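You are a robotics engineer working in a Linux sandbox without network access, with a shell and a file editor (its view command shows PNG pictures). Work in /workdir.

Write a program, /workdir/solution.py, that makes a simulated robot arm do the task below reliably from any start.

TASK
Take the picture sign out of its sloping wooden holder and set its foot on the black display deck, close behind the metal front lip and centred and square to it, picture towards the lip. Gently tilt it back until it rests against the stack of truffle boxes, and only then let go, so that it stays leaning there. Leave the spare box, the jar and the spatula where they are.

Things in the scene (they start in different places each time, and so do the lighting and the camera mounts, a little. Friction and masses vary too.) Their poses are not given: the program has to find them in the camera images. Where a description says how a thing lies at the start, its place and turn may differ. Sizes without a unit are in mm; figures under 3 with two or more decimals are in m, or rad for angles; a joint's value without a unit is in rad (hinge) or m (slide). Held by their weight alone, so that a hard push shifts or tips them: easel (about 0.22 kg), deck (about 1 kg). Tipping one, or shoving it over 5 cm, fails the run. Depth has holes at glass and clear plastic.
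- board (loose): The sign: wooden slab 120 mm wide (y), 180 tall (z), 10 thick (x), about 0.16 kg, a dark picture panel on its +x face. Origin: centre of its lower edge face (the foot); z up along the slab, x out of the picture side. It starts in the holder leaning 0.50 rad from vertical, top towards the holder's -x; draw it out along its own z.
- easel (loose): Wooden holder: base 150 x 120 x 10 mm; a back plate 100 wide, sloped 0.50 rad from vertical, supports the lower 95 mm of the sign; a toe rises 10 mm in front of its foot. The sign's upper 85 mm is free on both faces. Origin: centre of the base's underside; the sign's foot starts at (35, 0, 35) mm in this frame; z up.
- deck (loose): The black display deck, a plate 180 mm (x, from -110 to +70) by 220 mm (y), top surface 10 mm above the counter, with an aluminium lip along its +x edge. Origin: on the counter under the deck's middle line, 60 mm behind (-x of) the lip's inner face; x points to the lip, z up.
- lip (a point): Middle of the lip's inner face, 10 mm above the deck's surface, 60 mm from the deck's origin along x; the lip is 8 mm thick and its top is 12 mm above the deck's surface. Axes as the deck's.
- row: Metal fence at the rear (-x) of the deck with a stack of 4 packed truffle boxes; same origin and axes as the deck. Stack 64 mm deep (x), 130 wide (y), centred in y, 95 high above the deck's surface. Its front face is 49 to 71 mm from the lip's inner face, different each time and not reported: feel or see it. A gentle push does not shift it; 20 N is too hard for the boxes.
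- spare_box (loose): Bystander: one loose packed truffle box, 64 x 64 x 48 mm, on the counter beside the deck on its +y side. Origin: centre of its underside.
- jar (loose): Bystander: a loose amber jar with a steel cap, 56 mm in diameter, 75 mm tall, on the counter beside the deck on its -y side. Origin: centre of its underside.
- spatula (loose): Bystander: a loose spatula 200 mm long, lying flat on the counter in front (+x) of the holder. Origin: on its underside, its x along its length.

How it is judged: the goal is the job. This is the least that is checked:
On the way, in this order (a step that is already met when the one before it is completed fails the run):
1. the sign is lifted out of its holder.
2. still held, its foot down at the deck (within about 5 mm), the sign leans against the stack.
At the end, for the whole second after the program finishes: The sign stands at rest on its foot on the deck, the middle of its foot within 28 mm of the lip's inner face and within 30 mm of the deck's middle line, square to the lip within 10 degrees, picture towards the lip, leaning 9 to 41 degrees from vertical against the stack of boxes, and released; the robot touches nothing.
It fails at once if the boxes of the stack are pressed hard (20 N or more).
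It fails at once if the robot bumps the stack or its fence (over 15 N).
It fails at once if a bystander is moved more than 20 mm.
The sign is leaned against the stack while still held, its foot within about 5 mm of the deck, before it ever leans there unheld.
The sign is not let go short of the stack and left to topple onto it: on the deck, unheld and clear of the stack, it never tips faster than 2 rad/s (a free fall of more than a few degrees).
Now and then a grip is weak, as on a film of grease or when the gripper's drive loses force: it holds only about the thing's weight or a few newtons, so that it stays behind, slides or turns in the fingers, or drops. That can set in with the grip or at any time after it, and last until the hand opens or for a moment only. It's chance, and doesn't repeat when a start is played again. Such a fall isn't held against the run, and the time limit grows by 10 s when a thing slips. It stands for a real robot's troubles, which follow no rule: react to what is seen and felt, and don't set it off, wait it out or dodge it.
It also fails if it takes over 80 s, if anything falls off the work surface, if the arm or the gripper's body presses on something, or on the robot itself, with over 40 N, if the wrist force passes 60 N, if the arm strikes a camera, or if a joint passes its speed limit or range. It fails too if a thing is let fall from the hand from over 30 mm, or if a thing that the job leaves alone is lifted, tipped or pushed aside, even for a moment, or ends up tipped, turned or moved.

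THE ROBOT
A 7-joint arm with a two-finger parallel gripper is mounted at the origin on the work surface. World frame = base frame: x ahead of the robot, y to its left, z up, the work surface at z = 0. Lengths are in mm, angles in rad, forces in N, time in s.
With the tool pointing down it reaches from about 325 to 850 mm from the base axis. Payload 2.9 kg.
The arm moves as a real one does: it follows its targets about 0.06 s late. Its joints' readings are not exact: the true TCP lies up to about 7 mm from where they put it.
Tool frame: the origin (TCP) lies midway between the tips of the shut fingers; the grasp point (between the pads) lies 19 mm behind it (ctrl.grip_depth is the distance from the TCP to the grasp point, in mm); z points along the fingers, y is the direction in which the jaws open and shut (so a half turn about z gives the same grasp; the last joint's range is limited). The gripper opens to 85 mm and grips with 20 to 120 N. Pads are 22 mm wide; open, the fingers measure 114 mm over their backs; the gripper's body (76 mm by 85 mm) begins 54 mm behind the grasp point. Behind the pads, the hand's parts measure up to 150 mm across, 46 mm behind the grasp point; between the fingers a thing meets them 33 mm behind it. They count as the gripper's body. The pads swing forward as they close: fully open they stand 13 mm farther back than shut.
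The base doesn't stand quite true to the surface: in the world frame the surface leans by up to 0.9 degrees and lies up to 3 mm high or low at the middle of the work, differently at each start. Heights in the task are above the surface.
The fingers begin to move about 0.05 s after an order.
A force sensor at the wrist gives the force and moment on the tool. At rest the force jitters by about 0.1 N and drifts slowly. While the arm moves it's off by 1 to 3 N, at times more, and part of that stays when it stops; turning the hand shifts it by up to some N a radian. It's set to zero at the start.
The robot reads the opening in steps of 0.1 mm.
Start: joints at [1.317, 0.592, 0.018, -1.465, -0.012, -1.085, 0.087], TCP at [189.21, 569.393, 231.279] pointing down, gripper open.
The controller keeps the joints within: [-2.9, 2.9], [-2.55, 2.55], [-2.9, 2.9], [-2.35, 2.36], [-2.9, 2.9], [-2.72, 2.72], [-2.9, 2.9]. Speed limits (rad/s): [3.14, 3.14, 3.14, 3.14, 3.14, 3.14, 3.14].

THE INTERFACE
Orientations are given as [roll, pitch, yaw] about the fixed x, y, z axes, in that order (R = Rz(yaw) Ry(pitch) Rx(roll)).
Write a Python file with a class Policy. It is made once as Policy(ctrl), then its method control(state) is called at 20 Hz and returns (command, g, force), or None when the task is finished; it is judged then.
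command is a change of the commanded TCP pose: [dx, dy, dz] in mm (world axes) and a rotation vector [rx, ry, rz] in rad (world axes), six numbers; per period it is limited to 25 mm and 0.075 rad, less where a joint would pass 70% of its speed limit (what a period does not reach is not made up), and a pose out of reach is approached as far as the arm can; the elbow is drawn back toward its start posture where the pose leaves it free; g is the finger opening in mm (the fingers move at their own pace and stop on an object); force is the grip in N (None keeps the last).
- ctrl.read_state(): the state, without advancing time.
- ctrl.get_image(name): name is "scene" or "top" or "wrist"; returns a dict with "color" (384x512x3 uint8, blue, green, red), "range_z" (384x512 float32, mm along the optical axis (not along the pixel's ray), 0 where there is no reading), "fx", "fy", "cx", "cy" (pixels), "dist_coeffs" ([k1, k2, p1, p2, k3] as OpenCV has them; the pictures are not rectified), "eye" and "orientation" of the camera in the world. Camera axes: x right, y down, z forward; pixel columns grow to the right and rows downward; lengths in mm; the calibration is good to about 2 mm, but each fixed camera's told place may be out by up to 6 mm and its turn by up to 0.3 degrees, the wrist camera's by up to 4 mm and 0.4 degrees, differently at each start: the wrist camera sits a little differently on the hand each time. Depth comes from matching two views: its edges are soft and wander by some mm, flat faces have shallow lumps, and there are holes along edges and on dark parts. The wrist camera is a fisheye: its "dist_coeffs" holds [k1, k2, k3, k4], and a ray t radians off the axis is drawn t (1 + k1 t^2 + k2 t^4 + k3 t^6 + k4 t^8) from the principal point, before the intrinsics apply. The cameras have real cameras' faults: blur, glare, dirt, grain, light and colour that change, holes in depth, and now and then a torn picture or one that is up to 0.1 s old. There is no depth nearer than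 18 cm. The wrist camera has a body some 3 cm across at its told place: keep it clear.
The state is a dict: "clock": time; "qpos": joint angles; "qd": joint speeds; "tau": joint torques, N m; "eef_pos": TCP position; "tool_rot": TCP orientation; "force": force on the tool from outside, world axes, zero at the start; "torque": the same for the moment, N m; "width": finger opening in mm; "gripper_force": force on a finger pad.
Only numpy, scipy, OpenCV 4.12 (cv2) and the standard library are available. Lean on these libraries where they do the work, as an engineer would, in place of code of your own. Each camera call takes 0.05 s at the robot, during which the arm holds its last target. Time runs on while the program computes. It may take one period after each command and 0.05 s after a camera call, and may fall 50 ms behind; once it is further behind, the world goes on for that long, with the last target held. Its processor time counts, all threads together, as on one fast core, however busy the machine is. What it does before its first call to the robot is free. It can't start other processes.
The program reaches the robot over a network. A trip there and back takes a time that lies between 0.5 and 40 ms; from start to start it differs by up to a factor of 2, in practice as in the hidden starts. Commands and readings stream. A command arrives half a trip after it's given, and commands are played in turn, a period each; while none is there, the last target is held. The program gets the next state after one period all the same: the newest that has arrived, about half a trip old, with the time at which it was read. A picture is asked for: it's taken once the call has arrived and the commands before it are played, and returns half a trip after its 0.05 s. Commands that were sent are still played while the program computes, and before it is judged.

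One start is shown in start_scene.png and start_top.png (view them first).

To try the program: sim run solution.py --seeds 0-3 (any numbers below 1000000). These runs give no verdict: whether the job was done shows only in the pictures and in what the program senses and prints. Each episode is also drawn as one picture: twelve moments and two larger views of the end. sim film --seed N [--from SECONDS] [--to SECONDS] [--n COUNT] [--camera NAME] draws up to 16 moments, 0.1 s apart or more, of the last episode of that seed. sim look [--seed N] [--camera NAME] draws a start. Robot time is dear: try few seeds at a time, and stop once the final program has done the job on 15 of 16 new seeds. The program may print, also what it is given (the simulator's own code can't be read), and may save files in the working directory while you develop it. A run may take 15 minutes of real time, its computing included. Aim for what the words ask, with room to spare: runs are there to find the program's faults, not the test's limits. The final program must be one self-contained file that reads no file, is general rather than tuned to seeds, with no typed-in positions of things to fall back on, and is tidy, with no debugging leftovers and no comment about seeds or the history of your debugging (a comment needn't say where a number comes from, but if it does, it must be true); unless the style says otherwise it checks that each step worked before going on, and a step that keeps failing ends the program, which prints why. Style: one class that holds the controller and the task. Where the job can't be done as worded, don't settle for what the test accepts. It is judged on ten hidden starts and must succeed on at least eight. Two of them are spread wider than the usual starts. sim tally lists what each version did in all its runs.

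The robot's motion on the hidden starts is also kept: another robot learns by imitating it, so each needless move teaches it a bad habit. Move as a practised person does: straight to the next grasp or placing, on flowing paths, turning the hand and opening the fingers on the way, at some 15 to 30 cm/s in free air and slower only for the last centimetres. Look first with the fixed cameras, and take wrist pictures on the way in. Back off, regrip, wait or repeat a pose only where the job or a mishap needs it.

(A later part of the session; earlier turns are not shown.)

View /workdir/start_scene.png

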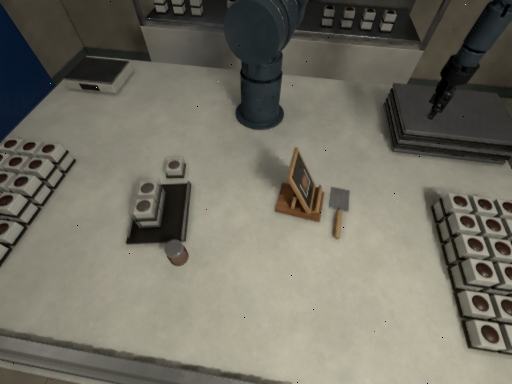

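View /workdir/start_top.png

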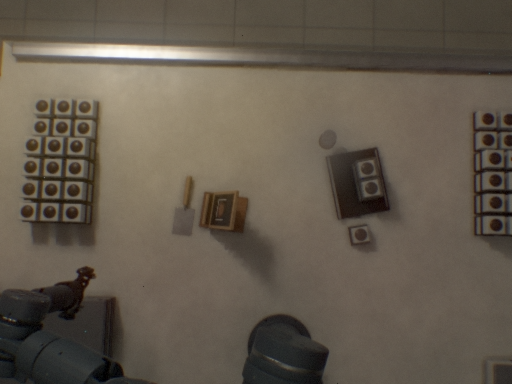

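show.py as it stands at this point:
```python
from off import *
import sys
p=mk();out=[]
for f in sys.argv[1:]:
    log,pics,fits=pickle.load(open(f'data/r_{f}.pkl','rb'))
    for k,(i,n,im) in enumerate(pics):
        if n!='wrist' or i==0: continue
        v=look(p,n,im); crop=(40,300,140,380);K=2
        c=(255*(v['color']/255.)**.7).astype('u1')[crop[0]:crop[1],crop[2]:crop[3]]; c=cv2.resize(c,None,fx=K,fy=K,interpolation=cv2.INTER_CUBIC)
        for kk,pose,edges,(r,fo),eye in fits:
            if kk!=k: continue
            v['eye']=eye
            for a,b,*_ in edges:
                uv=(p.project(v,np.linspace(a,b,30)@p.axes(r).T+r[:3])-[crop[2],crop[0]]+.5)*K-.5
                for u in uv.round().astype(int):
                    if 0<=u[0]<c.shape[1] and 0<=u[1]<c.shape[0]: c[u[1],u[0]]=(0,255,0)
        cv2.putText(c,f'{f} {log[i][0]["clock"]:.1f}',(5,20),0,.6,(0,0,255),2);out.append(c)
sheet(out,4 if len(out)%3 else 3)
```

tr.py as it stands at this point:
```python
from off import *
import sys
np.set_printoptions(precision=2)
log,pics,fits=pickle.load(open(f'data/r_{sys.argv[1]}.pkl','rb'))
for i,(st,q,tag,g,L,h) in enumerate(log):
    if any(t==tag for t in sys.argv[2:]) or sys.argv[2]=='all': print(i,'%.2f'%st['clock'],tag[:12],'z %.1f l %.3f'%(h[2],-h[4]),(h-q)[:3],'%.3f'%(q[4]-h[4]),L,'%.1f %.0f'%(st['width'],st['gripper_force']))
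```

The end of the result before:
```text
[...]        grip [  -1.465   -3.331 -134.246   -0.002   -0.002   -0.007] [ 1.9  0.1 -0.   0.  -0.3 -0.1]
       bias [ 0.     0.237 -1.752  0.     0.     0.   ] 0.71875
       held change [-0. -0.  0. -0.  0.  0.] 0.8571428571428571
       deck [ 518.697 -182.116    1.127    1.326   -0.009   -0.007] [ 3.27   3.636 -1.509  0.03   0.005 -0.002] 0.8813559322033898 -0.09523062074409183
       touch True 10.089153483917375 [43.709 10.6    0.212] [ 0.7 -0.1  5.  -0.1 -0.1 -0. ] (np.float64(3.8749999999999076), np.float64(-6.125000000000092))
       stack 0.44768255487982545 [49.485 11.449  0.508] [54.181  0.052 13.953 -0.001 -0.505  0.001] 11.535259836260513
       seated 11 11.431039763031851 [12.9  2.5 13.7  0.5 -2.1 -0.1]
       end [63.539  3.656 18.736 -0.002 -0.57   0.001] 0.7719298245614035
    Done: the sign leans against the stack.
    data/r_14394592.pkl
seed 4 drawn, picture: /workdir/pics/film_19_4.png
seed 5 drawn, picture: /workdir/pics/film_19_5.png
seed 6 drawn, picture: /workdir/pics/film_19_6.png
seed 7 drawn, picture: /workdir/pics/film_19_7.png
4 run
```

```bash
cd /workdir; python3 show.py 14392407 14394554 14396579 14394592;  python3 tr.py 14392407 all | tail -22;  python3 tr.py 14396579 set_down/follow set_down lean_back let_go;  python3 tr.py 14394592 grasp set_down/follow set_down lean_back let_go
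```

View /workdir/pics/d.png

```text
143 7.41 carry/follow z 286.3 l 0.117 [-2.96 -3.68 28.92] 0.003 [ 1.43  2.09 -2.56  0.24  0.3  -0.03] 9.7 31
144 7.46 carry/follow z 278.8 l 0.123 [ 1.38  1.74 31.04] 0.010 [ 7.   -0.46  0.69 -0.16 -0.24 -0.03] 9.7 32
145 7.51 carry/follow z 268.3 l 0.125 [ 2.52  4.05 28.64] 0.011 [ 4.24  0.08 -0.46 -0.02 -0.08 -0.03] 9.7 32
146 7.56 carry/follow z 256.7 l 0.122 [ 1.84  3.63 23.45] 0.008 [ 4.73 -0.05 -1.8  -0.02 -0.03 -0.04] 9.7 32
147 7.61 carry/follow z 246.7 l 0.117 [ 0.68  1.85 18.3 ] 0.004 [ 3.17  0.73 -2.1   0.03  0.13 -0.04] 9.7 31
148 7.66 set_down/fol z 239.5 l 0.115 [ 1.01  0.12 16.44] -0.011 [ 4.57  0.55 -2.18  0.    0.09 -0.03] 9.7 31
149 7.76 set_down/fol z 230.9 l 0.115 [ 2.05 -1.4  13.86] -0.027 [ 2.25 -0.61 -2.17 -0.01  0.2  -0.04] 9.7 31
150 7.81 set_down/fol z 228.5 l 0.126 [ 3.2  -0.23 17.52] -0.030 [ 2.92 -2.06 -0.88 -0.15  0.11 -0.04] 9.7 31
151 7.86 set_down/fol z 223.6 l 0.143 [ 3.01  2.73 18.79] -0.028 [ 5.65 -0.   -0.04  0.01 -0.07 -0.04] 9.7 31
152 7.91 set_down/fol z 216.4 l 0.157 [ 1.86  3.31 17.65] -0.029 [ 6.75  1.42 -2.72  0.09 -0.07 -0.04] 9.7 31
153 7.96 set_down/fol z 209.8 l 0.169 [ 1.16  0.67 17.25] -0.032 [ 3.95  2.   -3.06  0.07  0.2  -0.04] 9.7 31
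154 8.01 set_down/fol z 205.1 l 0.183 [ 1.83 -1.2  18.6 ] -0.030 [ 3.02  0.41 -1.36 -0.03  0.24 -0.04] 9.7 31
155 8.06 set_down/fol z 199.8 l 0.199 [ 2.39 -0.99 19.53] -0.026 [ 3.05 -0.83 -1.21 -0.03  0.15 -0.03] 9.7 31
156 8.11 set_down/fol z 193.6 l 0.213 [ 2.18 -0.3  19.47] -0.020 [ 2.6   0.97 -2.63  0.03  0.17 -0.03] 9.7 31
157 8.16 set_down/fol z 187.5 l 0.224 [ 1.94  0.03 19.52] -0.015 [ 1.6  -0.79 -1.56  0.02  0.19 -0.03] 9.7 31
158 8.21 set_down/fol z 181.4 l 0.232 [ 1.88  0.24 19.41] -0.009 [ 2.57 -0.8  -1.93  0.02  0.18 -0.03] 9.7 31
159 8.26 set_down/fol z 175.1 l 0.238 [ 1.76  0.38 18.09] -0.003 [ 3.87  0.06 -1.7   0.02  0.21 -0.04] 9.7 31
160 8.31 set_down/fol z 168.9 l 0.241 [ 1.68  0.36 15.22] -0.001 [ 3.67 -0.45 -1.89  0.02  0.25 -0.04] 9.7 31
161 8.36 set_down/fol z 163.0 l 0.241 [ 1.54  0.59 11.96] 0.000 [ 3.77  0.81 -2.41 -0.02  0.23 -0.03] 9.7 31
162 8.41 set_down/fol z 157.6 l 0.241 [0.96 0.95 8.91] -0.000 [ 2.27  1.92 -2.73  0.    0.22 -0.04] 9.7 31
163 8.46 set_down/fol z 153.3 l 0.240 [0.31 1.02 6.07] -0.001 [ 2.92  1.75 -2.54  0.04  0.24 -0.04] 9.7 31
164 8.51  z 152.6 l 0.241 [1.45 0.38 5.35] -0.000 [ 3.81  2.95 24.22  0.89  0.36 -0.07] 9.7 36
150 7.76 set_down/fol z 239.7 l 0.120 [ 0.98  1.11 16.88] -0.011 [-4.32 -3.11 -2.31 -0.06  0.33  0.12] 9.7 31
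151 7.86 set_down/fol z 231.2 l 0.119 [ 2.    1.09 14.7 ] -0.026 [-3.94 -2.37 -1.82 -0.05  0.43  0.12] 9.7 31
152 7.91 set_down/fol z 228.6 l 0.131 [ 2.51  3.69 18.55] -0.028 [-3.68 -3.02  0.7  -0.17  0.32  0.13] 9.7 31
153 7.96 set_down/fol z 223.5 l 0.148 [ 1.91  6.69 19.93] -0.026 [-1.74 -2.14 -0.53 -0.    0.06  0.12] 9.7 31
154 8.01 set_down/fol z 216.7 l 0.161 [ 1.44  5.75 19.58] -0.026 [-2.88 -1.81 -2.73 -0.    0.24  0.13] 9.7 31
155 8.06 set_down/fol z 210.3 l 0.173 [ 1.52  2.81 19.54] -0.025 [-4.7  -2.51 -2.15 -0.05  0.43  0.12] 9.7 31
156 8.11 set_down/fol z 204.0 l 0.185 [ 1.8   1.1  19.76] -0.022 [-4.36 -1.97 -0.63 -0.06  0.45  0.13] 9.7 31
157 8.16 set_down/fol z 197.5 l 0.196 [ 1.81  0.73 19.75] -0.017 [-3.26 -1.98 -0.42 -0.05  0.41  0.12] 9.7 31
158 8.21 set_down/fol z 191.1 l 0.205 [ 1.7   0.82 19.69] -0.011 [-3.6  -2.14 -0.94 -0.04  0.39  0.12] 9.7 31
159 8.26 set_down/fol z 184.7 l 0.212 [ 1.67  0.75 18.81] -0.005 [-3.09 -2.93 -2.74 -0.04  0.39  0.12] 9.7 31
160 8.31 set_down/fol z 178.3 l 0.216 [ 1.64  0.52 16.16] -0.001 [-4.41 -2.14 -1.22 -0.05  0.41  0.13] 9.7 31
161 8.36 set_down/fol z 172.0 l 0.217 [ 1.41  0.66 12.85] -0.000 [-4.38 -2.13 -0.44 -0.07  0.48  0.12] 9.7 31
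162 8.41 set_down/fol z 166.4 l 0.217 [0.77 1.59 9.7 ] 0.000 [-2.43 -1.58 -2.11 -0.04  0.37  0.12] 9.7 31
163 8.46 set_down/fol z 161.7 l 0.217 [0.21 1.78 6.69] -0.000 [-3.02 -1.07 -1.39 -0.01  0.41  0.11] 9.7 31
164 8.51 set_down/fol z 158.3 l 0.217 [0.09 1.61 4.75] -0.000 [-3.4  -2.08 -1.66 -0.09  0.48  0.12] 9.7 31
165 8.56 set_down/fol z 155.8 l 0.218 [-0.23  2.14  3.77] 0.000 [-2.61 -2.36 -1.26 -0.05  0.42  0.12] 9.7 31
166 8.61 set_down z 154.2 l 0.219 [-0.3   3.65  2.65] -0.007 [-3.08 -1.52 -1.67 -0.02  0.39  0.12] 9.7 31
167 8.66 set_down z 153.0 l 0.220 [0.05 4.88 1.94] -0.014 [-3.64 -2.75 -0.4  -0.14  0.47  0.12] 9.7 31
168 8.71 set_down z 151.7 l 0.227 [-0.5   6.3   1.24] -0.016 [-0.57 -1.48 -0.2   0.04  0.19  0.13] 9.7 31
169 8.76 set_down z 150.3 l 0.233 [-0.52  4.13  0.34] -0.018 [-2.25 -1.31  0.27 -0.    0.3   0.12] 9.7 31
170 8.81 lean_back z 148.3 l 0.238 [ 0.1   0.17 -0.31] -0.021 [-0.43 -0.4  22.13  0.73 -1.17  0.09] 9.7 35
171 8.86 lean_back z 148.0 l 0.246 [ 0.75 -0.75 -0.53] -0.020 [ 1.58  2.93 28.17  1.26 -1.42  0.13] 9.7 35
172 8.91 lean_back z 147.7 l 0.254 [ 1.03 -0.63 -0.66] -0.020 [ 1.04  6.55 37.51  1.87 -0.74  0.05] 9.7 36
173 8.96 lean_back z 147.3 l 0.262 [ 1.13 -1.23 -0.84] -0.020 [ 2.83  7.76 45.77  2.28 -1.41  0.1 ] 9.7 38
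174 9.01 lean_back z 147.2 l 0.269 [ 1.05 -1.27 -0.85] -0.020 [ 2.44  5.57 40.85  1.93 -0.96  0.1 ] 9.7 37
175 9.06 lean_back z 146.9 l 0.277 [ 0.96 -1.45 -0.89] -0.020 [ 0.95  5.18 37.53  1.8  -0.82  0.1 ] 9.7 37
176 9.11 lean_back z 146.7 l 0.284 [ 0.91 -1.68 -0.96] -0.020 [ 0.97  5.52 35.86  1.7  -0.74  0.11] 9.7 37
177 9.16 lean_back z 146.5 l 0.292 [ 0.85 -1.84 -1.02] -0.020 [ 0.45  5.03 36.27  1.65 -0.6   0.1 ] 9.7 37
178 9.21 lean_back z 146.2 l 0.299 [ 0.81 -2.05 -1.09] -0.020 [-0.39  4.78 36.4   1.64 -0.53  0.13] 9.7 37
179 9.26 lean_back z 146.0 l 0.306 [ 0.77 -2.24 -1.16] -0.019 [-0.41  4.72 35.71  1.61 -0.43  0.13] 9.7 37
180 9.31 lean_back z 145.7 l 0.313 [ 0.73 -2.42 -1.22] -0.019 [-0.05  3.99 36.33  1.59 -0.32  0.12] 9.7 37
181 9.36 lean_back z 145.4 l 0.320 [ 0.89 -2.44 -1.32] -0.019 [-0.39  3.   34.03  1.4  -0.37  0.17] 9.7 36
182 9.41 lean_back z 145.2 l 0.327 [ 0.86 -2.6  -1.38] -0.019 [-0.27  2.58 32.78  1.33 -0.25  0.18] 9.7 36
183 9.46 lean_back z 144.9 l 0.334 [ 1.   -2.64 -1.5 ] -0.019 [ 0.4   1.2  29.09  0.91 -0.53  0.18] 9.7 35
184 9.51 lean_back z 144.6 l 0.340 [ 1.12 -2.58 -1.55] -0.018 [-0.55  2.32 29.86  1.08 -0.21  0.17] 9.7 36
185 9.56 lean_back z 144.4 l 0.347 [ 1.06 -2.76 -1.62] -0.018 [-1.23  1.92 29.48  1.01 -0.1   0.18] 9.7 36
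186 9.61 lean_back z 144.0 l 0.353 [ 1.25 -2.65 -1.73] -0.018 [-0.16  0.78 28.46  0.86 -0.24  0.16] 9.7 35
187 9.66 lean_back z 143.8 l 0.360 [ 1.18 -2.83 -1.8 ] -0.018 [-0.8   0.47 26.48  0.74 -0.11  0.17] 9.7 35
188 9.71 lean_back z 143.5 l 0.366 [ 1.28 -2.77 -1.91] -0.017 [ 0.05  0.91 25.96  0.62 -0.24  0.15] 9.7 35
189 9.76 lean_back z 143.2 l 0.372 [ 1.24 -2.92 -1.96] -0.017 [-0.92  0.25 25.23  0.55 -0.07  0.16] 9.7 35
190 9.81 lean_back z 142.9 l 0.378 [ 1.31 -2.87 -2.06] -0.017 [-0.39 -0.34 24.98  0.52 -0.09  0.14] 9.7 35
191 9.86 lean_back z 142.6 l 0.384 [ 1.32 -2.88 -2.16] -0.017 [-0.37 -0.5  21.62  0.32 -0.13  0.14] 9.7 35
192 9.91 lean_back z 142.4 l 0.390 [ 1.32 -2.87 -2.25] -0.017 [-0.05 -0.54 21.76  0.2  -0.22  0.12] 9.7 34
193 9.96 lean_back z 142.1 l 0.396 [ 1.33 -2.94 -2.31] -0.016 [-0.75 -0.79 17.11  0.17 -0.12  0.13] 9.7 34
194 10.01 lean_back z 141.8 l 0.402 [ 1.35 -2.94 -2.39] -0.016 [-0.46 -1.65 15.97  0.1  -0.1   0.14] 9.7 34
195 10.06 lean_back z 141.5 l 0.408 [ 1.33 -2.87 -2.49] -0.016 [-0.48 -1.41 16.25  0.01 -0.1   0.12] 9.7 34
196 10.11 lean_back z 141.2 l 0.413 [ 1.29 -2.84 -2.58] -0.016 [-0.27 -1.85 15.58 -0.04 -0.06  0.1 ] 9.7 34
197 10.16 lean_back z 141.0 l 0.419 [ 1.27 -2.86 -2.66] -0.016 [-0.56 -2.52 15.12 -0.09 -0.05  0.12] 9.7 33
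198 10.21 lean_back z 140.7 l 0.424 [ 1.22 -2.87 -2.74] -0.015 [-1.35 -2.35 14.54 -0.15  0.03  0.13] 9.7 33
199 10.26 lean_back z 140.4 l 0.429 [ 1.15 -2.94 -2.79] -0.015 [-1.31 -3.02 12.55 -0.21  0.1   0.13] 9.7 33
200 10.31 lean_back z 140.2 l 0.435 [ 1.08 -2.9  -2.87] -0.015 [-1.77 -2.74  9.98 -0.27  0.13  0.11] 9.7 33
201 10.36 lean_back z 139.9 l 0.440 [ 0.94 -2.79 -2.92] -0.015 [-1.43 -2.35  6.42 -0.32  0.25  0.1 ] 9.7 32
202 10.41 lean_back z 139.7 l 0.445 [ 0.75 -2.7  -2.96] -0.015 [-2.3  -2.25  3.86 -0.32  0.36  0.11] 9.7 32
203 10.46 lean_back z 139.5 l 0.450 [ 0.4  -2.47 -2.9 ] -0.015 [-2.25 -2.74  1.84 -0.28  0.5   0.12] 9.7 32
204 10.51 lean_back z 139.3 l 0.456 [-0.22 -1.73 -2.85] -0.014 [-2.27 -2.18  0.42 -0.17  0.63  0.13] 9.7 31
205 10.56 lean_back z 139.1 l 0.461 [-0.84 -0.83 -2.73] -0.013 [-2.91 -2.1  -0.2  -0.04  0.71  0.12] 9.7 31
206 10.61 lean_back z 139.1 l 0.466 [-1.13 -0.18 -2.52] -0.012 [-3.42 -1.82 -0.46 -0.01  0.73  0.1 ] 9.7 31
207 10.66 lean_back z 139.1 l 0.472 [-1.03  0.1  -2.22] -0.012 [-3.3  -1.99  0.05 -0.03  0.75  0.11] 9.7 31
208 10.71 lean_back z 139.3 l 0.477 [-0.82  0.22 -1.78] -0.011 [-3.98 -2.47 -0.35 -0.01  0.78  0.1 ] 9.7 31
209 10.76 lean_back z 139.8 l 0.482 [-0.43  0.33 -0.99] -0.011 [-3.98 -1.52 -0.26 -0.02  0.77  0.1 ] 9.7 31
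210 10.81 lean_back z 140.3 l 0.487 [-0.01  0.5  -0.25] -0.010 [-3.49 -2.08 -0.65 -0.05  0.76  0.12] 9.7 31
211 10.86 lean_back z 140.4 l 0.492 [0.2  0.6  0.17] -0.009 [-3.11 -2.17 -0.05 -0.03  0.8   0.1 ] 9.7 31
212 10.91 lean_back z 140.5 l 0.496 [0.36 0.62 0.46] -0.009 [-3.49 -1.7   0.15 -0.02  0.86  0.1 ] 9.7 31
213 10.96 lean_back z 140.6 l 0.501 [0.56 0.6  0.82] -0.009 [-3.4  -1.62  0.   -0.02  0.9   0.09] 9.7 31
214 11.01 lean_back z 140.7 l 0.505 [0.85 0.59 1.23] -0.009 [-3.16 -1.73 -0.3  -0.    0.95  0.07] 9.7 31
215 11.06 lean_back z 140.9 l 0.509 [1.15 0.56 1.62] -0.008 [-3.49 -1.57 -0.19  0.    1.01  0.07] 9.7 31
216 11.11 lean_back z 141.0 l 0.514 [1.48 0.52 2.02] -0.008 [-3.6  -1.82  0.51  0.02  1.05  0.07] 9.7 31
217 11.16 lean_back z 141.2 l 0.518 [1.86 0.49 2.47] -0.008 [-3.62 -2.39  0.27  0.01  1.11  0.07] 9.7 31
218 11.21 lean_back z 141.4 l 0.522 [2.25 0.46 2.91] -0.008 [-4.08 -2.39  0.28  0.02  1.16  0.07] 9.7 31
219 11.26 lean_back z 141.6 l 0.526 [2.66 0.44 3.37] -0.008 [-4.09 -1.94  0.03  0.02  1.12  0.09] 9.7 31
220 11.31 lean_back z 141.9 l 0.530 [3.15 0.47 3.89] -0.008 [-3.94 -2.39  0.16  0.04  1.08  0.12] 9.7 31
221 11.36 lean_back z 142.0 l 0.534 [3.58 0.51 4.24] -0.008 [-3.67 -1.84  0.84  0.08  1.07  0.14] 9.7 31
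222 11.41 lean_back z 141.3 l 0.538 [3.73 0.45 3.87] -0.008 [-3.56 -1.71  1.23  0.05  1.12  0.14] 9.7 31
223 11.46 lean_back z 140.3 l 0.541 [3.68 0.28 3.08] -0.008 [-2.98 -1.74  1.   -0.04  1.03  0.09] 9.7 31
224 11.51 lean_back z 139.2 l 0.545 [3.56 0.25 2.28] -0.009 [-3.16 -2.17  0.6  -0.04  0.95  0.1 ] 9.7 31
225 11.56 lean_back z 138.2 l 0.549 [3.37 0.26 1.54] -0.009 [-3.08 -2.68  0.32 -0.11  0.93  0.1 ] 9.7 31
226 11.61 lean_back z 137.5 l 0.553 [2.43 0.4  1.08] -0.009 [-2.86 -2.43  0.27 -0.08  0.99  0.09] 9.7 31
227 11.66 lean_back z 136.9 l 0.557 [1.54 0.53 0.76] -0.009 [-4.02 -2.61  0.49 -0.04  1.04  0.09] 9.7 31
228 11.71 lean_back z 136.4 l 0.561 [1.25 0.56 0.6 ] -0.009 [-3.14 -3.    0.62 -0.08  1.03  0.09] 9.7 31
229 11.76 lean_back z 136.1 l 0.565 [1.13 0.57 0.54] -0.009 [-2.75 -2.67  0.13 -0.09  1.02  0.08] 9.7 31
230 11.81 lean_back z 135.8 l 0.569 [1.   0.61 0.54] -0.009 [-3.31 -2.41  0.93 -0.09  1.08  0.08] 9.7 31
231 11.86 lean_back z 135.6 l 0.573 [0.86 0.63 0.56] -0.009 [-3.59 -2.56  0.66 -0.1   1.1   0.08] 9.7 31
232 11.91 lean_back z 135.3 l 0.577 [0.75 0.65 0.57] -0.009 [-3.79 -2.41  0.48 -0.1   1.12  0.07] 9.7 31
233 11.96 lean_back z 135.0 l 0.581 [0.65 0.67 0.57] -0.009 [-4.43 -2.4   0.28 -0.11  1.13  0.07] 9.7 31
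234 12.01 lean_back z 134.8 l 0.585 [0.63 0.78 0.63] -0.008 [-2.72 -2.04  1.22 -0.14  0.96 -0.04] 9.7 31
235 12.06 lean_back z 134.7 l 0.590 [0.61 0.64 0.86] -0.004 [-0.24 -1.8   2.66 -0.09  0.8  -0.09] 9.7 32
236 12.11 lean_back z 134.7 l 0.594 [0.59 0.53 0.81] 0.001 [ 3.5  -1.74  4.   -0.05  0.31 -0.05] 9.7 32
237 12.16 lean_back z 134.6 l 0.596 [0.61 0.52 0.72] 0.002 [ 4.81 -1.49 14.09 -0.    0.16 -0.02] 9.7 34
238 12.21 let_go z 134.6 l 0.596 [0.59 0.64 0.73] 0.002 [ 1.91 -2.72 14.79 -0.28  0.81 -0.09] 9.7 35
239 12.26 let_go z 134.5 l 0.596 [0.6  0.65 0.68] 0.003 [ 3.05 -2.17 16.18 -0.15  0.55 -0.07] 9.7 35
240 12.31 let_go z 134.0 l 0.597 [-0.48  1.28  0.09] 0.003 [-1.72 -1.62  1.74  0.02  0.64  0.1 ] 15.6 0
61 3.26 grasp z 163.4 l 0.507 [-1.31 -0.08 -0.67] 0.001 [-3.54  0.67  0.24  0.03  0.53 -0.03] 32.4 0
62 3.31 grasp z 162.8 l 0.507 [-1.04  0.67 -1.23] -0.000 [-2.94  0.33  0.66 -0.    0.53 -0.03] 27.5 0
63 3.36 grasp z 162.7 l 0.507 [-1.24  1.87 -1.31] -0.000 [-2.31  0.4   1.    0.01  0.5  -0.03] 23.3 0
64 3.41 grasp z 162.3 l 0.507 [-2.02  2.94 -1.74] -0.000 [-1.92  0.95  1.04  0.02  0.48 -0.03] 19.3 0
65 3.46 grasp z 161.7 l 0.507 [-2.87  3.61 -2.37] -0.000 [-2.15  0.87  0.22  0.04  0.49 -0.03] 15.3 0
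66 3.51 grasp z 161.3 l 0.507 [-3.11  3.71 -2.76] -0.000 [-2.5   0.69  1.11  0.02  0.57 -0.04] 11.3 0
118 6.16 set_down/fol z 233.2 l 0.125 [-1.96 -6.11 11.75] -0.012 [-2.61 -0.1  -1.86  0.01  0.25 -0.03] 9.7 30
119 6.26 set_down/fol z 225.0 l 0.126 [-2.1  -4.88  9.7 ] -0.013 [-2.91  1.04 -1.44  0.09  0.3  -0.03] 9.7 30
120 6.31 set_down/fol z 223.8 l 0.130 [-0.42 -3.9  14.8 ] -0.013 [-2.34  0.53  0.95  0.02  0.16 -0.03] 9.7 31
121 6.36 set_down/fol z 219.9 l 0.134 [ 1.34 -3.67 17.12] -0.012 [-1.86  0.17  1.63 -0.08  0.21 -0.03] 9.7 31
122 6.41 set_down/fol z 212.8 l 0.139 [ 1.22 -3.07 16.33] -0.010 [-3.6  -0.88 -1.1  -0.03  0.24 -0.04] 9.7 31
123 6.46 set_down/fol z 205.4 l 0.143 [ 0.34 -2.17 15.15] -0.009 [-2.79 -0.12 -1.43  0.02  0.23 -0.03] 9.7 31
124 6.51 set_down/fol z 198.1 l 0.147 [-0.27 -1.58 14.11] -0.007 [-3.07  1.06 -1.    0.01  0.24 -0.03] 9.7 31
125 6.56 set_down/fol z 190.8 l 0.150 [-0.61 -1.29 13.09] -0.006 [-2.26  0.68 -0.8   0.01  0.26 -0.03] 9.7 31
126 6.61 set_down/fol z 183.9 l 0.152 [-0.63 -1.16 12.54] -0.004 [-3.03 -1.09  0.25 -0.    0.25 -0.03] 9.7 31
127 6.66 set_down/fol z 177.5 l 0.154 [-0.45 -1.04 12.17] -0.003 [-2.72 -0.72  0.37 -0.01  0.25 -0.03] 9.7 31
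128 6.71 set_down/fol z 171.2 l 0.156 [-0.32 -0.88 10.64] -0.001 [-3.05  0.12 -1.63 -0.01  0.25 -0.03] 9.7 31
129 6.76 set_down/fol z 165.1 l 0.156 [-0.31 -0.7   7.91] -0.001 [-4.2  -0.6  -1.01 -0.02  0.27 -0.04] 9.7 31
130 6.81 set_down/fol z 159.6 l 0.157 [-0.58 -0.41  4.98] -0.000 [-3.78  0.05 -1.05 -0.02  0.27 -0.03] 9.7 31
131 6.86 set_down/fol z 155.5 l 0.157 [-0.93 -0.06  3.24] -0.000 [-3.   -0.47 -1.27  0.    0.28 -0.03] 9.7 31
132 6.91 set_down/fol z 152.9 l 0.157 [-0.89  0.15  2.15] 0.000 [-2.75  0.39 -1.38  0.01  0.26 -0.03] 9.7 31
133 6.96 set_down/fol z 151.4 l 0.157 [-0.39  0.15  2.04] 0.000 [-3.72  0.67 -0.49 -0.    0.27 -0.02] 9.7 31
134 7.01 set_down/fol z 150.2 l 0.158 [0.04 0.23 2.35] 0.001 [-2.94  0.09 -1.22 -0.01  0.26 -0.03] 9.7 31
135 7.06 set_down z 149.4 l 0.158 [0.6  1.27 1.99] -0.007 [-2.97  0.71 -0.46  0.    0.26 -0.03] 9.7 31
136 7.11 set_down z 148.6 l 0.159 [1.13 2.41 1.62] -0.015 [-3.01 -0.13 -0.73 -0.02  0.31 -0.03] 9.7 31
137 7.16 set_down z 147.8 l 0.164 [1.59 3.43 1.25] -0.018 [-1.35  0.73 -1.35  0.04  0.14 -0.03] 9.7 31
138 7.21 set_down z 147.2 l 0.171 [2.21 2.24 1.12] -0.019 [-3.26 -0.39 -0.78 -0.05  0.24 -0.02] 9.7 31
139 7.26 set_down z 146.6 l 0.179 [2.11 0.68 0.97] -0.019 [-3.27  0.37 -0.67  0.05  0.32 -0.03] 9.7 31
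140 7.31 set_down z 146.0 l 0.187 [ 2.58 -0.33  0.83] -0.019 [-2.57 -0.37 -0.34 -0.02  0.29 -0.03] 9.7 30
141 7.36 set_down z 145.3 l 0.194 [ 2.44 -0.71  0.66] -0.019 [-2.47 -0.93 -1.15 -0.05  0.32 -0.02] 9.7 30
142 7.41 set_down z 144.6 l 0.203 [ 0.93 -0.14  0.4 ] -0.018 [-3.3   0.68 -0.74  0.03  0.31 -0.02] 9.7 30
143 7.46 lean_back z 143.9 l 0.212 [-0.18  0.53 -0.49] -0.017 [-2.24 -0.09  4.22 -0.09  0.21 -0.04] 9.7 31
144 7.51 lean_back z 143.7 l 0.220 [-0.32  0.41 -0.59] -0.017 [-3.   -1.01  7.48 -0.28  0.28 -0.03] 9.7 32
145 7.56 lean_back z 143.4 l 0.227 [-0.83  0.5  -0.72] -0.017 [-1.91 -2.22  9.61 -0.45  0.12 -0.06] 9.7 32
146 7.61 lean_back z 143.2 l 0.235 [-1.45  0.83 -0.81] -0.016 [-1.69 -1.65  8.64 -0.49  0.12 -0.04] 9.7 32
147 7.66 lean_back z 143.0 l 0.242 [-1.86  1.07 -0.88] -0.016 [-1.61 -1.31  5.87 -0.37  0.23 -0.04] 9.7 32
148 7.71 lean_back z 142.9 l 0.249 [-1.87  1.02 -0.91] -0.016 [-2.68 -1.11  4.98 -0.29  0.4  -0.03] 9.7 31
149 7.76 lean_back z 142.7 l 0.257 [-2.03  1.09 -0.98] -0.015 [-2.84 -0.39  2.92 -0.22  0.39 -0.02] 9.7 31
150 7.81 lean_back z 142.5 l 0.264 [-2.14  1.42 -0.96] -0.014 [-2.67 -0.29  1.69 -0.15  0.37 -0.02] 9.7 31
151 7.86 lean_back z 142.3 l 0.272 [-2.01  1.74 -0.88] -0.014 [-2.48 -0.28  0.4  -0.04  0.39 -0.03] 9.7 31
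152 7.91 lean_back z 142.2 l 0.279 [-1.66  1.88 -0.78] -0.013 [-2.84  0.11 -1.    0.01  0.4  -0.02] 9.7 31
153 7.96 lean_back z 142.1 l 0.285 [-1.21  1.83 -0.66] -0.013 [-2.93  0.02 -0.51 -0.02  0.4  -0.03] 9.7 31
154 8.01 lean_back z 142.1 l 0.292 [-0.86  1.67 -0.5 ] -0.013 [-3.48  0.39 -0.25 -0.    0.42 -0.03] 9.7 31
155 8.06 lean_back z 142.0 l 0.298 [-0.59  1.52 -0.32] -0.013 [-2.94  0.46 -0.57 -0.01  0.44 -0.03] 9.7 31
156 8.11 lean_back z 142.0 l 0.305 [-0.4   1.39 -0.15] -0.013 [-3.16  0.19 -1.21  0.    0.44 -0.03] 9.7 31
157 8.16 lean_back z 141.9 l 0.311 [-0.24  1.31 -0.01] -0.012 [-3.15  0.46 -1.2   0.    0.45 -0.03] 9.7 31
158 8.21 lean_back z 141.8 l 0.317 [-0.13  1.23  0.11] -0.012 [-3.16  0.4  -0.89 -0.    0.46 -0.03] 9.7 31
159 8.26 lean_back z 141.6 l 0.323 [-0.03  1.17  0.2 ] -0.012 [-3.59 -0.1  -0.34  0.    0.47 -0.03] 9.7 31
160 8.31 lean_back z 141.5 l 0.329 [0.03 1.11 0.26] -0.012 [-3.63  0.07 -0.7  -0.    0.46 -0.03] 9.7 31
161 8.36 lean_back z 141.3 l 0.335 [0.08 1.07 0.3 ] -0.012 [-3.53 -0.68 -1.37 -0.02  0.47 -0.04] 9.7 31
162 8.41 lean_back z 141.1 l 0.341 [0.11 1.03 0.33] -0.012 [-2.68  0.81 -0.95 -0.    0.48 -0.04] 9.7 31
163 8.46 lean_back z 140.9 l 0.347 [0.13 0.99 0.35] -0.011 [-2.98 -0.17 -0.87  0.    0.49 -0.03] 9.7 31
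164 8.51 lean_back z 140.6 l 0.352 [0.15 0.95 0.36] -0.011 [-3.05  0.26 -0.37 -0.    0.49 -0.03] 9.7 31
165 8.56 lean_back z 140.4 l 0.358 [0.16 0.93 0.38] -0.011 [-2.92 -0.26 -0.77 -0.01  0.5  -0.03] 9.7 31
166 8.61 lean_back z 140.2 l 0.363 [0.17 0.9  0.39] -0.011 [-3.34  0.05 -0.44 -0.    0.51 -0.03] 9.7 30
167 8.66 lean_back z 140.0 l 0.369 [0.17 0.87 0.39] -0.011 [-3.06 -0.27 -0.85 -0.    0.51 -0.03] 9.7 30
168 8.71 lean_back z 139.7 l 0.374 [0.17 0.84 0.4 ] -0.011 [-3.51 -0.31 -1.12  0.    0.52 -0.03] 9.7 30
169 8.76 lean_back z 139.5 l 0.379 [0.18 0.82 0.41] -0.010 [-3.52 -0.05 -0.29  0.01  0.53 -0.02] 9.7 30
170 8.81 lean_back z 139.3 l 0.384 [0.18 0.79 0.41] -0.010 [-3.08  0.06 -0.64  0.01  0.53 -0.04] 9.7 30
171 8.86 lean_back z 139.1 l 0.390 [0.18 0.8  0.41] -0.010 [-3.19 -0.11 -0.69 -0.01  0.54 -0.03] 9.7 30
172 8.91 lean_back z 138.8 l 0.395 [0.23 0.97 0.42] -0.010 [-3.28 -0.19 -0.56  0.    0.54 -0.03] 9.7 30
173 8.96 lean_back z 138.6 l 0.400 [0.28 1.14 0.43] -0.010 [-2.78 -0.21 -0.7  -0.    0.54 -0.03] 9.7 30
174 9.01 lean_back z 138.4 l 0.404 [0.31 1.23 0.44] -0.010 [-2.61 -0.11 -0.79 -0.01  0.54 -0.03] 9.7 30
175 9.06 lean_back z 138.2 l 0.409 [0.3  1.17 0.44] -0.009 [-3.02  0.05 -0.92  0.    0.56 -0.03] 9.7 30
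176 9.11 lean_back z 137.9 l 0.414 [0.26 1.06 0.43] -0.009 [-3.37  0.03 -1.37  0.01  0.58 -0.03] 9.7 30
177 9.16 lean_back z 137.7 l 0.418 [0.25 1.   0.42] -0.009 [-3.24 -0.54 -0.94 -0.    0.57 -0.03] 9.7 30
178 9.21 lean_back z 137.4 l 0.423 [0.24 0.99 0.4 ] -0.009 [-3.55  0.   -1.17 -0.01  0.57 -0.03] 9.7 30
179 9.26 lean_back z 137.2 l 0.428 [0.23 0.98 0.4 ] -0.009 [-3.86 -0.02 -1.32  0.01  0.58 -0.03] 9.7 30
180 9.31 lean_back z 137.0 l 0.432 [0.23 0.97 0.39] -0.009 [-3.68  0.14 -0.75  0.    0.59 -0.03] 9.7 30
181 9.36 lean_back z 136.7 l 0.436 [0.23 0.97 0.39] -0.009 [-3.54  0.28 -0.58 -0.    0.6  -0.03] 9.7 30
182 9.41 lean_back z 136.5 l 0.441 [0.23 0.95 0.4 ] -0.009 [-3.16  0.49 -0.47  0.    0.59 -0.03] 9.7 30
183 9.46 lean_back z 136.3 l 0.445 [0.23 0.93 0.4 ] -0.008 [-3.81  0.3  -0.62  0.    0.59 -0.03] 9.7 30
184 9.51 lean_back z 136.1 l 0.449 [0.23 0.92 0.4 ] -0.008 [-3.28  0.06 -0.25 -0.    0.6  -0.03] 9.7 30
185 9.56 lean_back z 135.9 l 0.453 [0.23 0.91 0.4 ] -0.008 [-2.72  0.06 -0.5   0.    0.61 -0.03] 9.7 30
186 9.61 lean_back z 135.6 l 0.457 [0.22 0.9  0.4 ] -0.008 [-2.54  0.57 -0.52 -0.    0.62 -0.02] 9.7 30
187 9.66 lean_back z 135.4 l 0.461 [0.23 0.91 0.41] -0.008 [-2.84  0.27 -0.25 -0.    0.61 -0.03] 9.7 30
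188 9.71 lean_back z 135.2 l 0.465 [0.23 0.92 0.42] -0.008 [-3.22  0.34 -0.53  0.    0.62 -0.03] 9.7 30
189 9.76 lean_back z 135.0 l 0.469 [0.24 0.93 0.43] -0.008 [-3.67  0.22 -0.58 -0.    0.63 -0.03] 9.7 30
190 9.81 lean_back z 134.8 l 0.473 [0.24 0.93 0.44] -0.008 [-3.88 -0.04 -0.49  0.    0.63 -0.04] 9.7 30
191 9.86 lean_back z 134.5 l 0.477 [0.24 0.92 0.44] -0.008 [-2.71 -0.08 -0.43 -0.    0.63 -0.04] 9.7 30
192 9.91 lean_back z 134.3 l 0.481 [0.24 0.91 0.44] -0.008 [-3.17 -0.25 -0.19  0.    0.64 -0.03] 9.7 30
193 9.96 lean_back z 134.1 l 0.485 [0.23 0.91 0.44] -0.008 [-3.41 -0.28  0.21  0.01  0.63 -0.03] 9.7 30
194 10.01 lean_back z 133.8 l 0.489 [0.23 0.9  0.44] -0.008 [-2.7  -0.04 -0.59  0.    0.64 -0.04] 9.7 30
195 10.06 lean_back z 133.6 l 0.493 [0.23 0.9  0.44] -0.008 [-3.07  0.1  -0.71 -0.01  0.64 -0.03] 9.7 30
196 10.11 lean_back z 133.4 l 0.497 [0.22 0.9  0.44] -0.008 [-3.25  0.17 -0.56  0.01  0.66 -0.03] 9.7 30
197 10.16 lean_back z 133.1 l 0.501 [0.22 0.89 0.44] -0.008 [-3.67  0.24 -0.56  0.    0.67 -0.03] 9.7 30
198 10.21 lean_back z 132.9 l 0.505 [0.22 0.89 0.45] -0.008 [-3.63  0.61 -0.69  0.    0.67 -0.03] 9.7 30
199 10.26 lean_back z 132.6 l 0.509 [0.22 0.91 0.46] -0.008 [-3.22  0.31 -0.89 -0.    0.58 -0.05] 9.7 30
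200 10.31 lean_back z 132.5 l 0.514 [0.14 0.72 0.61] -0.003 [-1.72  0.35 -0.18 -0.01  0.28 -0.08] 9.7 31
201 10.36 lean_back z 132.3 l 0.518 [0.09 0.57 0.72] 0.001 [-0.43  0.27  0.57 -0.01 -0.11 -0.07] 9.7 31
202 10.41 lean_back z 132.0 l 0.521 [-0.    0.57  0.39] 0.003 [ 3.24 -0.06  3.85 -0.13 -0.82 -0.05] 9.7 31
203 10.46 lean_back z 131.9 l 0.520 [0.14 0.76 0.6 ] 0.003 [-0.14  0.44  1.71  0.05  0.01 -0.08] 9.7 31
204 10.51 lean_back z 131.9 l 0.520 [0.22 0.81 0.9 ] 0.003 [-0.92  0.81  1.06  0.09  0.23 -0.09] 9.7 31
205 10.56 lean_back z 131.8 l 0.521 [0.19 0.77 0.86] 0.003 [ 0.46  0.63  2.06  0.05 -0.04 -0.09] 9.7 31
206 10.61 lean_back z 131.8 l 0.520 [0.35 1.09 1.3 ] 0.001 [-1.58  0.89  1.53  0.15  0.48 -0.11] 9.7 31
207 10.66 lean_back z 131.8 l 0.521 [0.57 1.38 1.39] -0.001 [-2.92  0.79  1.35  0.18  0.76 -0.12] 9.7 31
208 10.71 lean_back z 131.8 l 0.522 [0.66 1.54 1.53] -0.002 [-2.1   1.47  0.05  0.2   0.65 -0.13] 9.7 30
209 10.76 lean_back z 131.8 l 0.524 [0.63 1.39 1.46] 0.000 [ 1.84  1.53  3.88  0.28 -0.14 -0.16] 9.7 31
210 10.81 lean_back z 131.7 l 0.526 [0.62 1.31 1.35] 0.002 [ 7.23  2.43  9.34  0.42 -1.02 -0.16] 9.7 32
211 10.86 let_go z 131.6 l 0.527 [0.61 1.26 1.29] 0.003 [ 9.75  2.68 13.1   0.55 -1.43 -0.15] 9.7 32
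212 10.91 let_go z 131.6 l 0.527 [0.65 1.29 1.3 ] 0.003 [ 8.16  3.28 11.39  0.67 -1.07 -0.16] 9.7 32
213 10.96 let_go z 130.8 l 0.525 [0.81 0.6  0.55] 0.002 [-2.94  0.25  0.64  0.02  0.55 -0.03] 15.6 0
```

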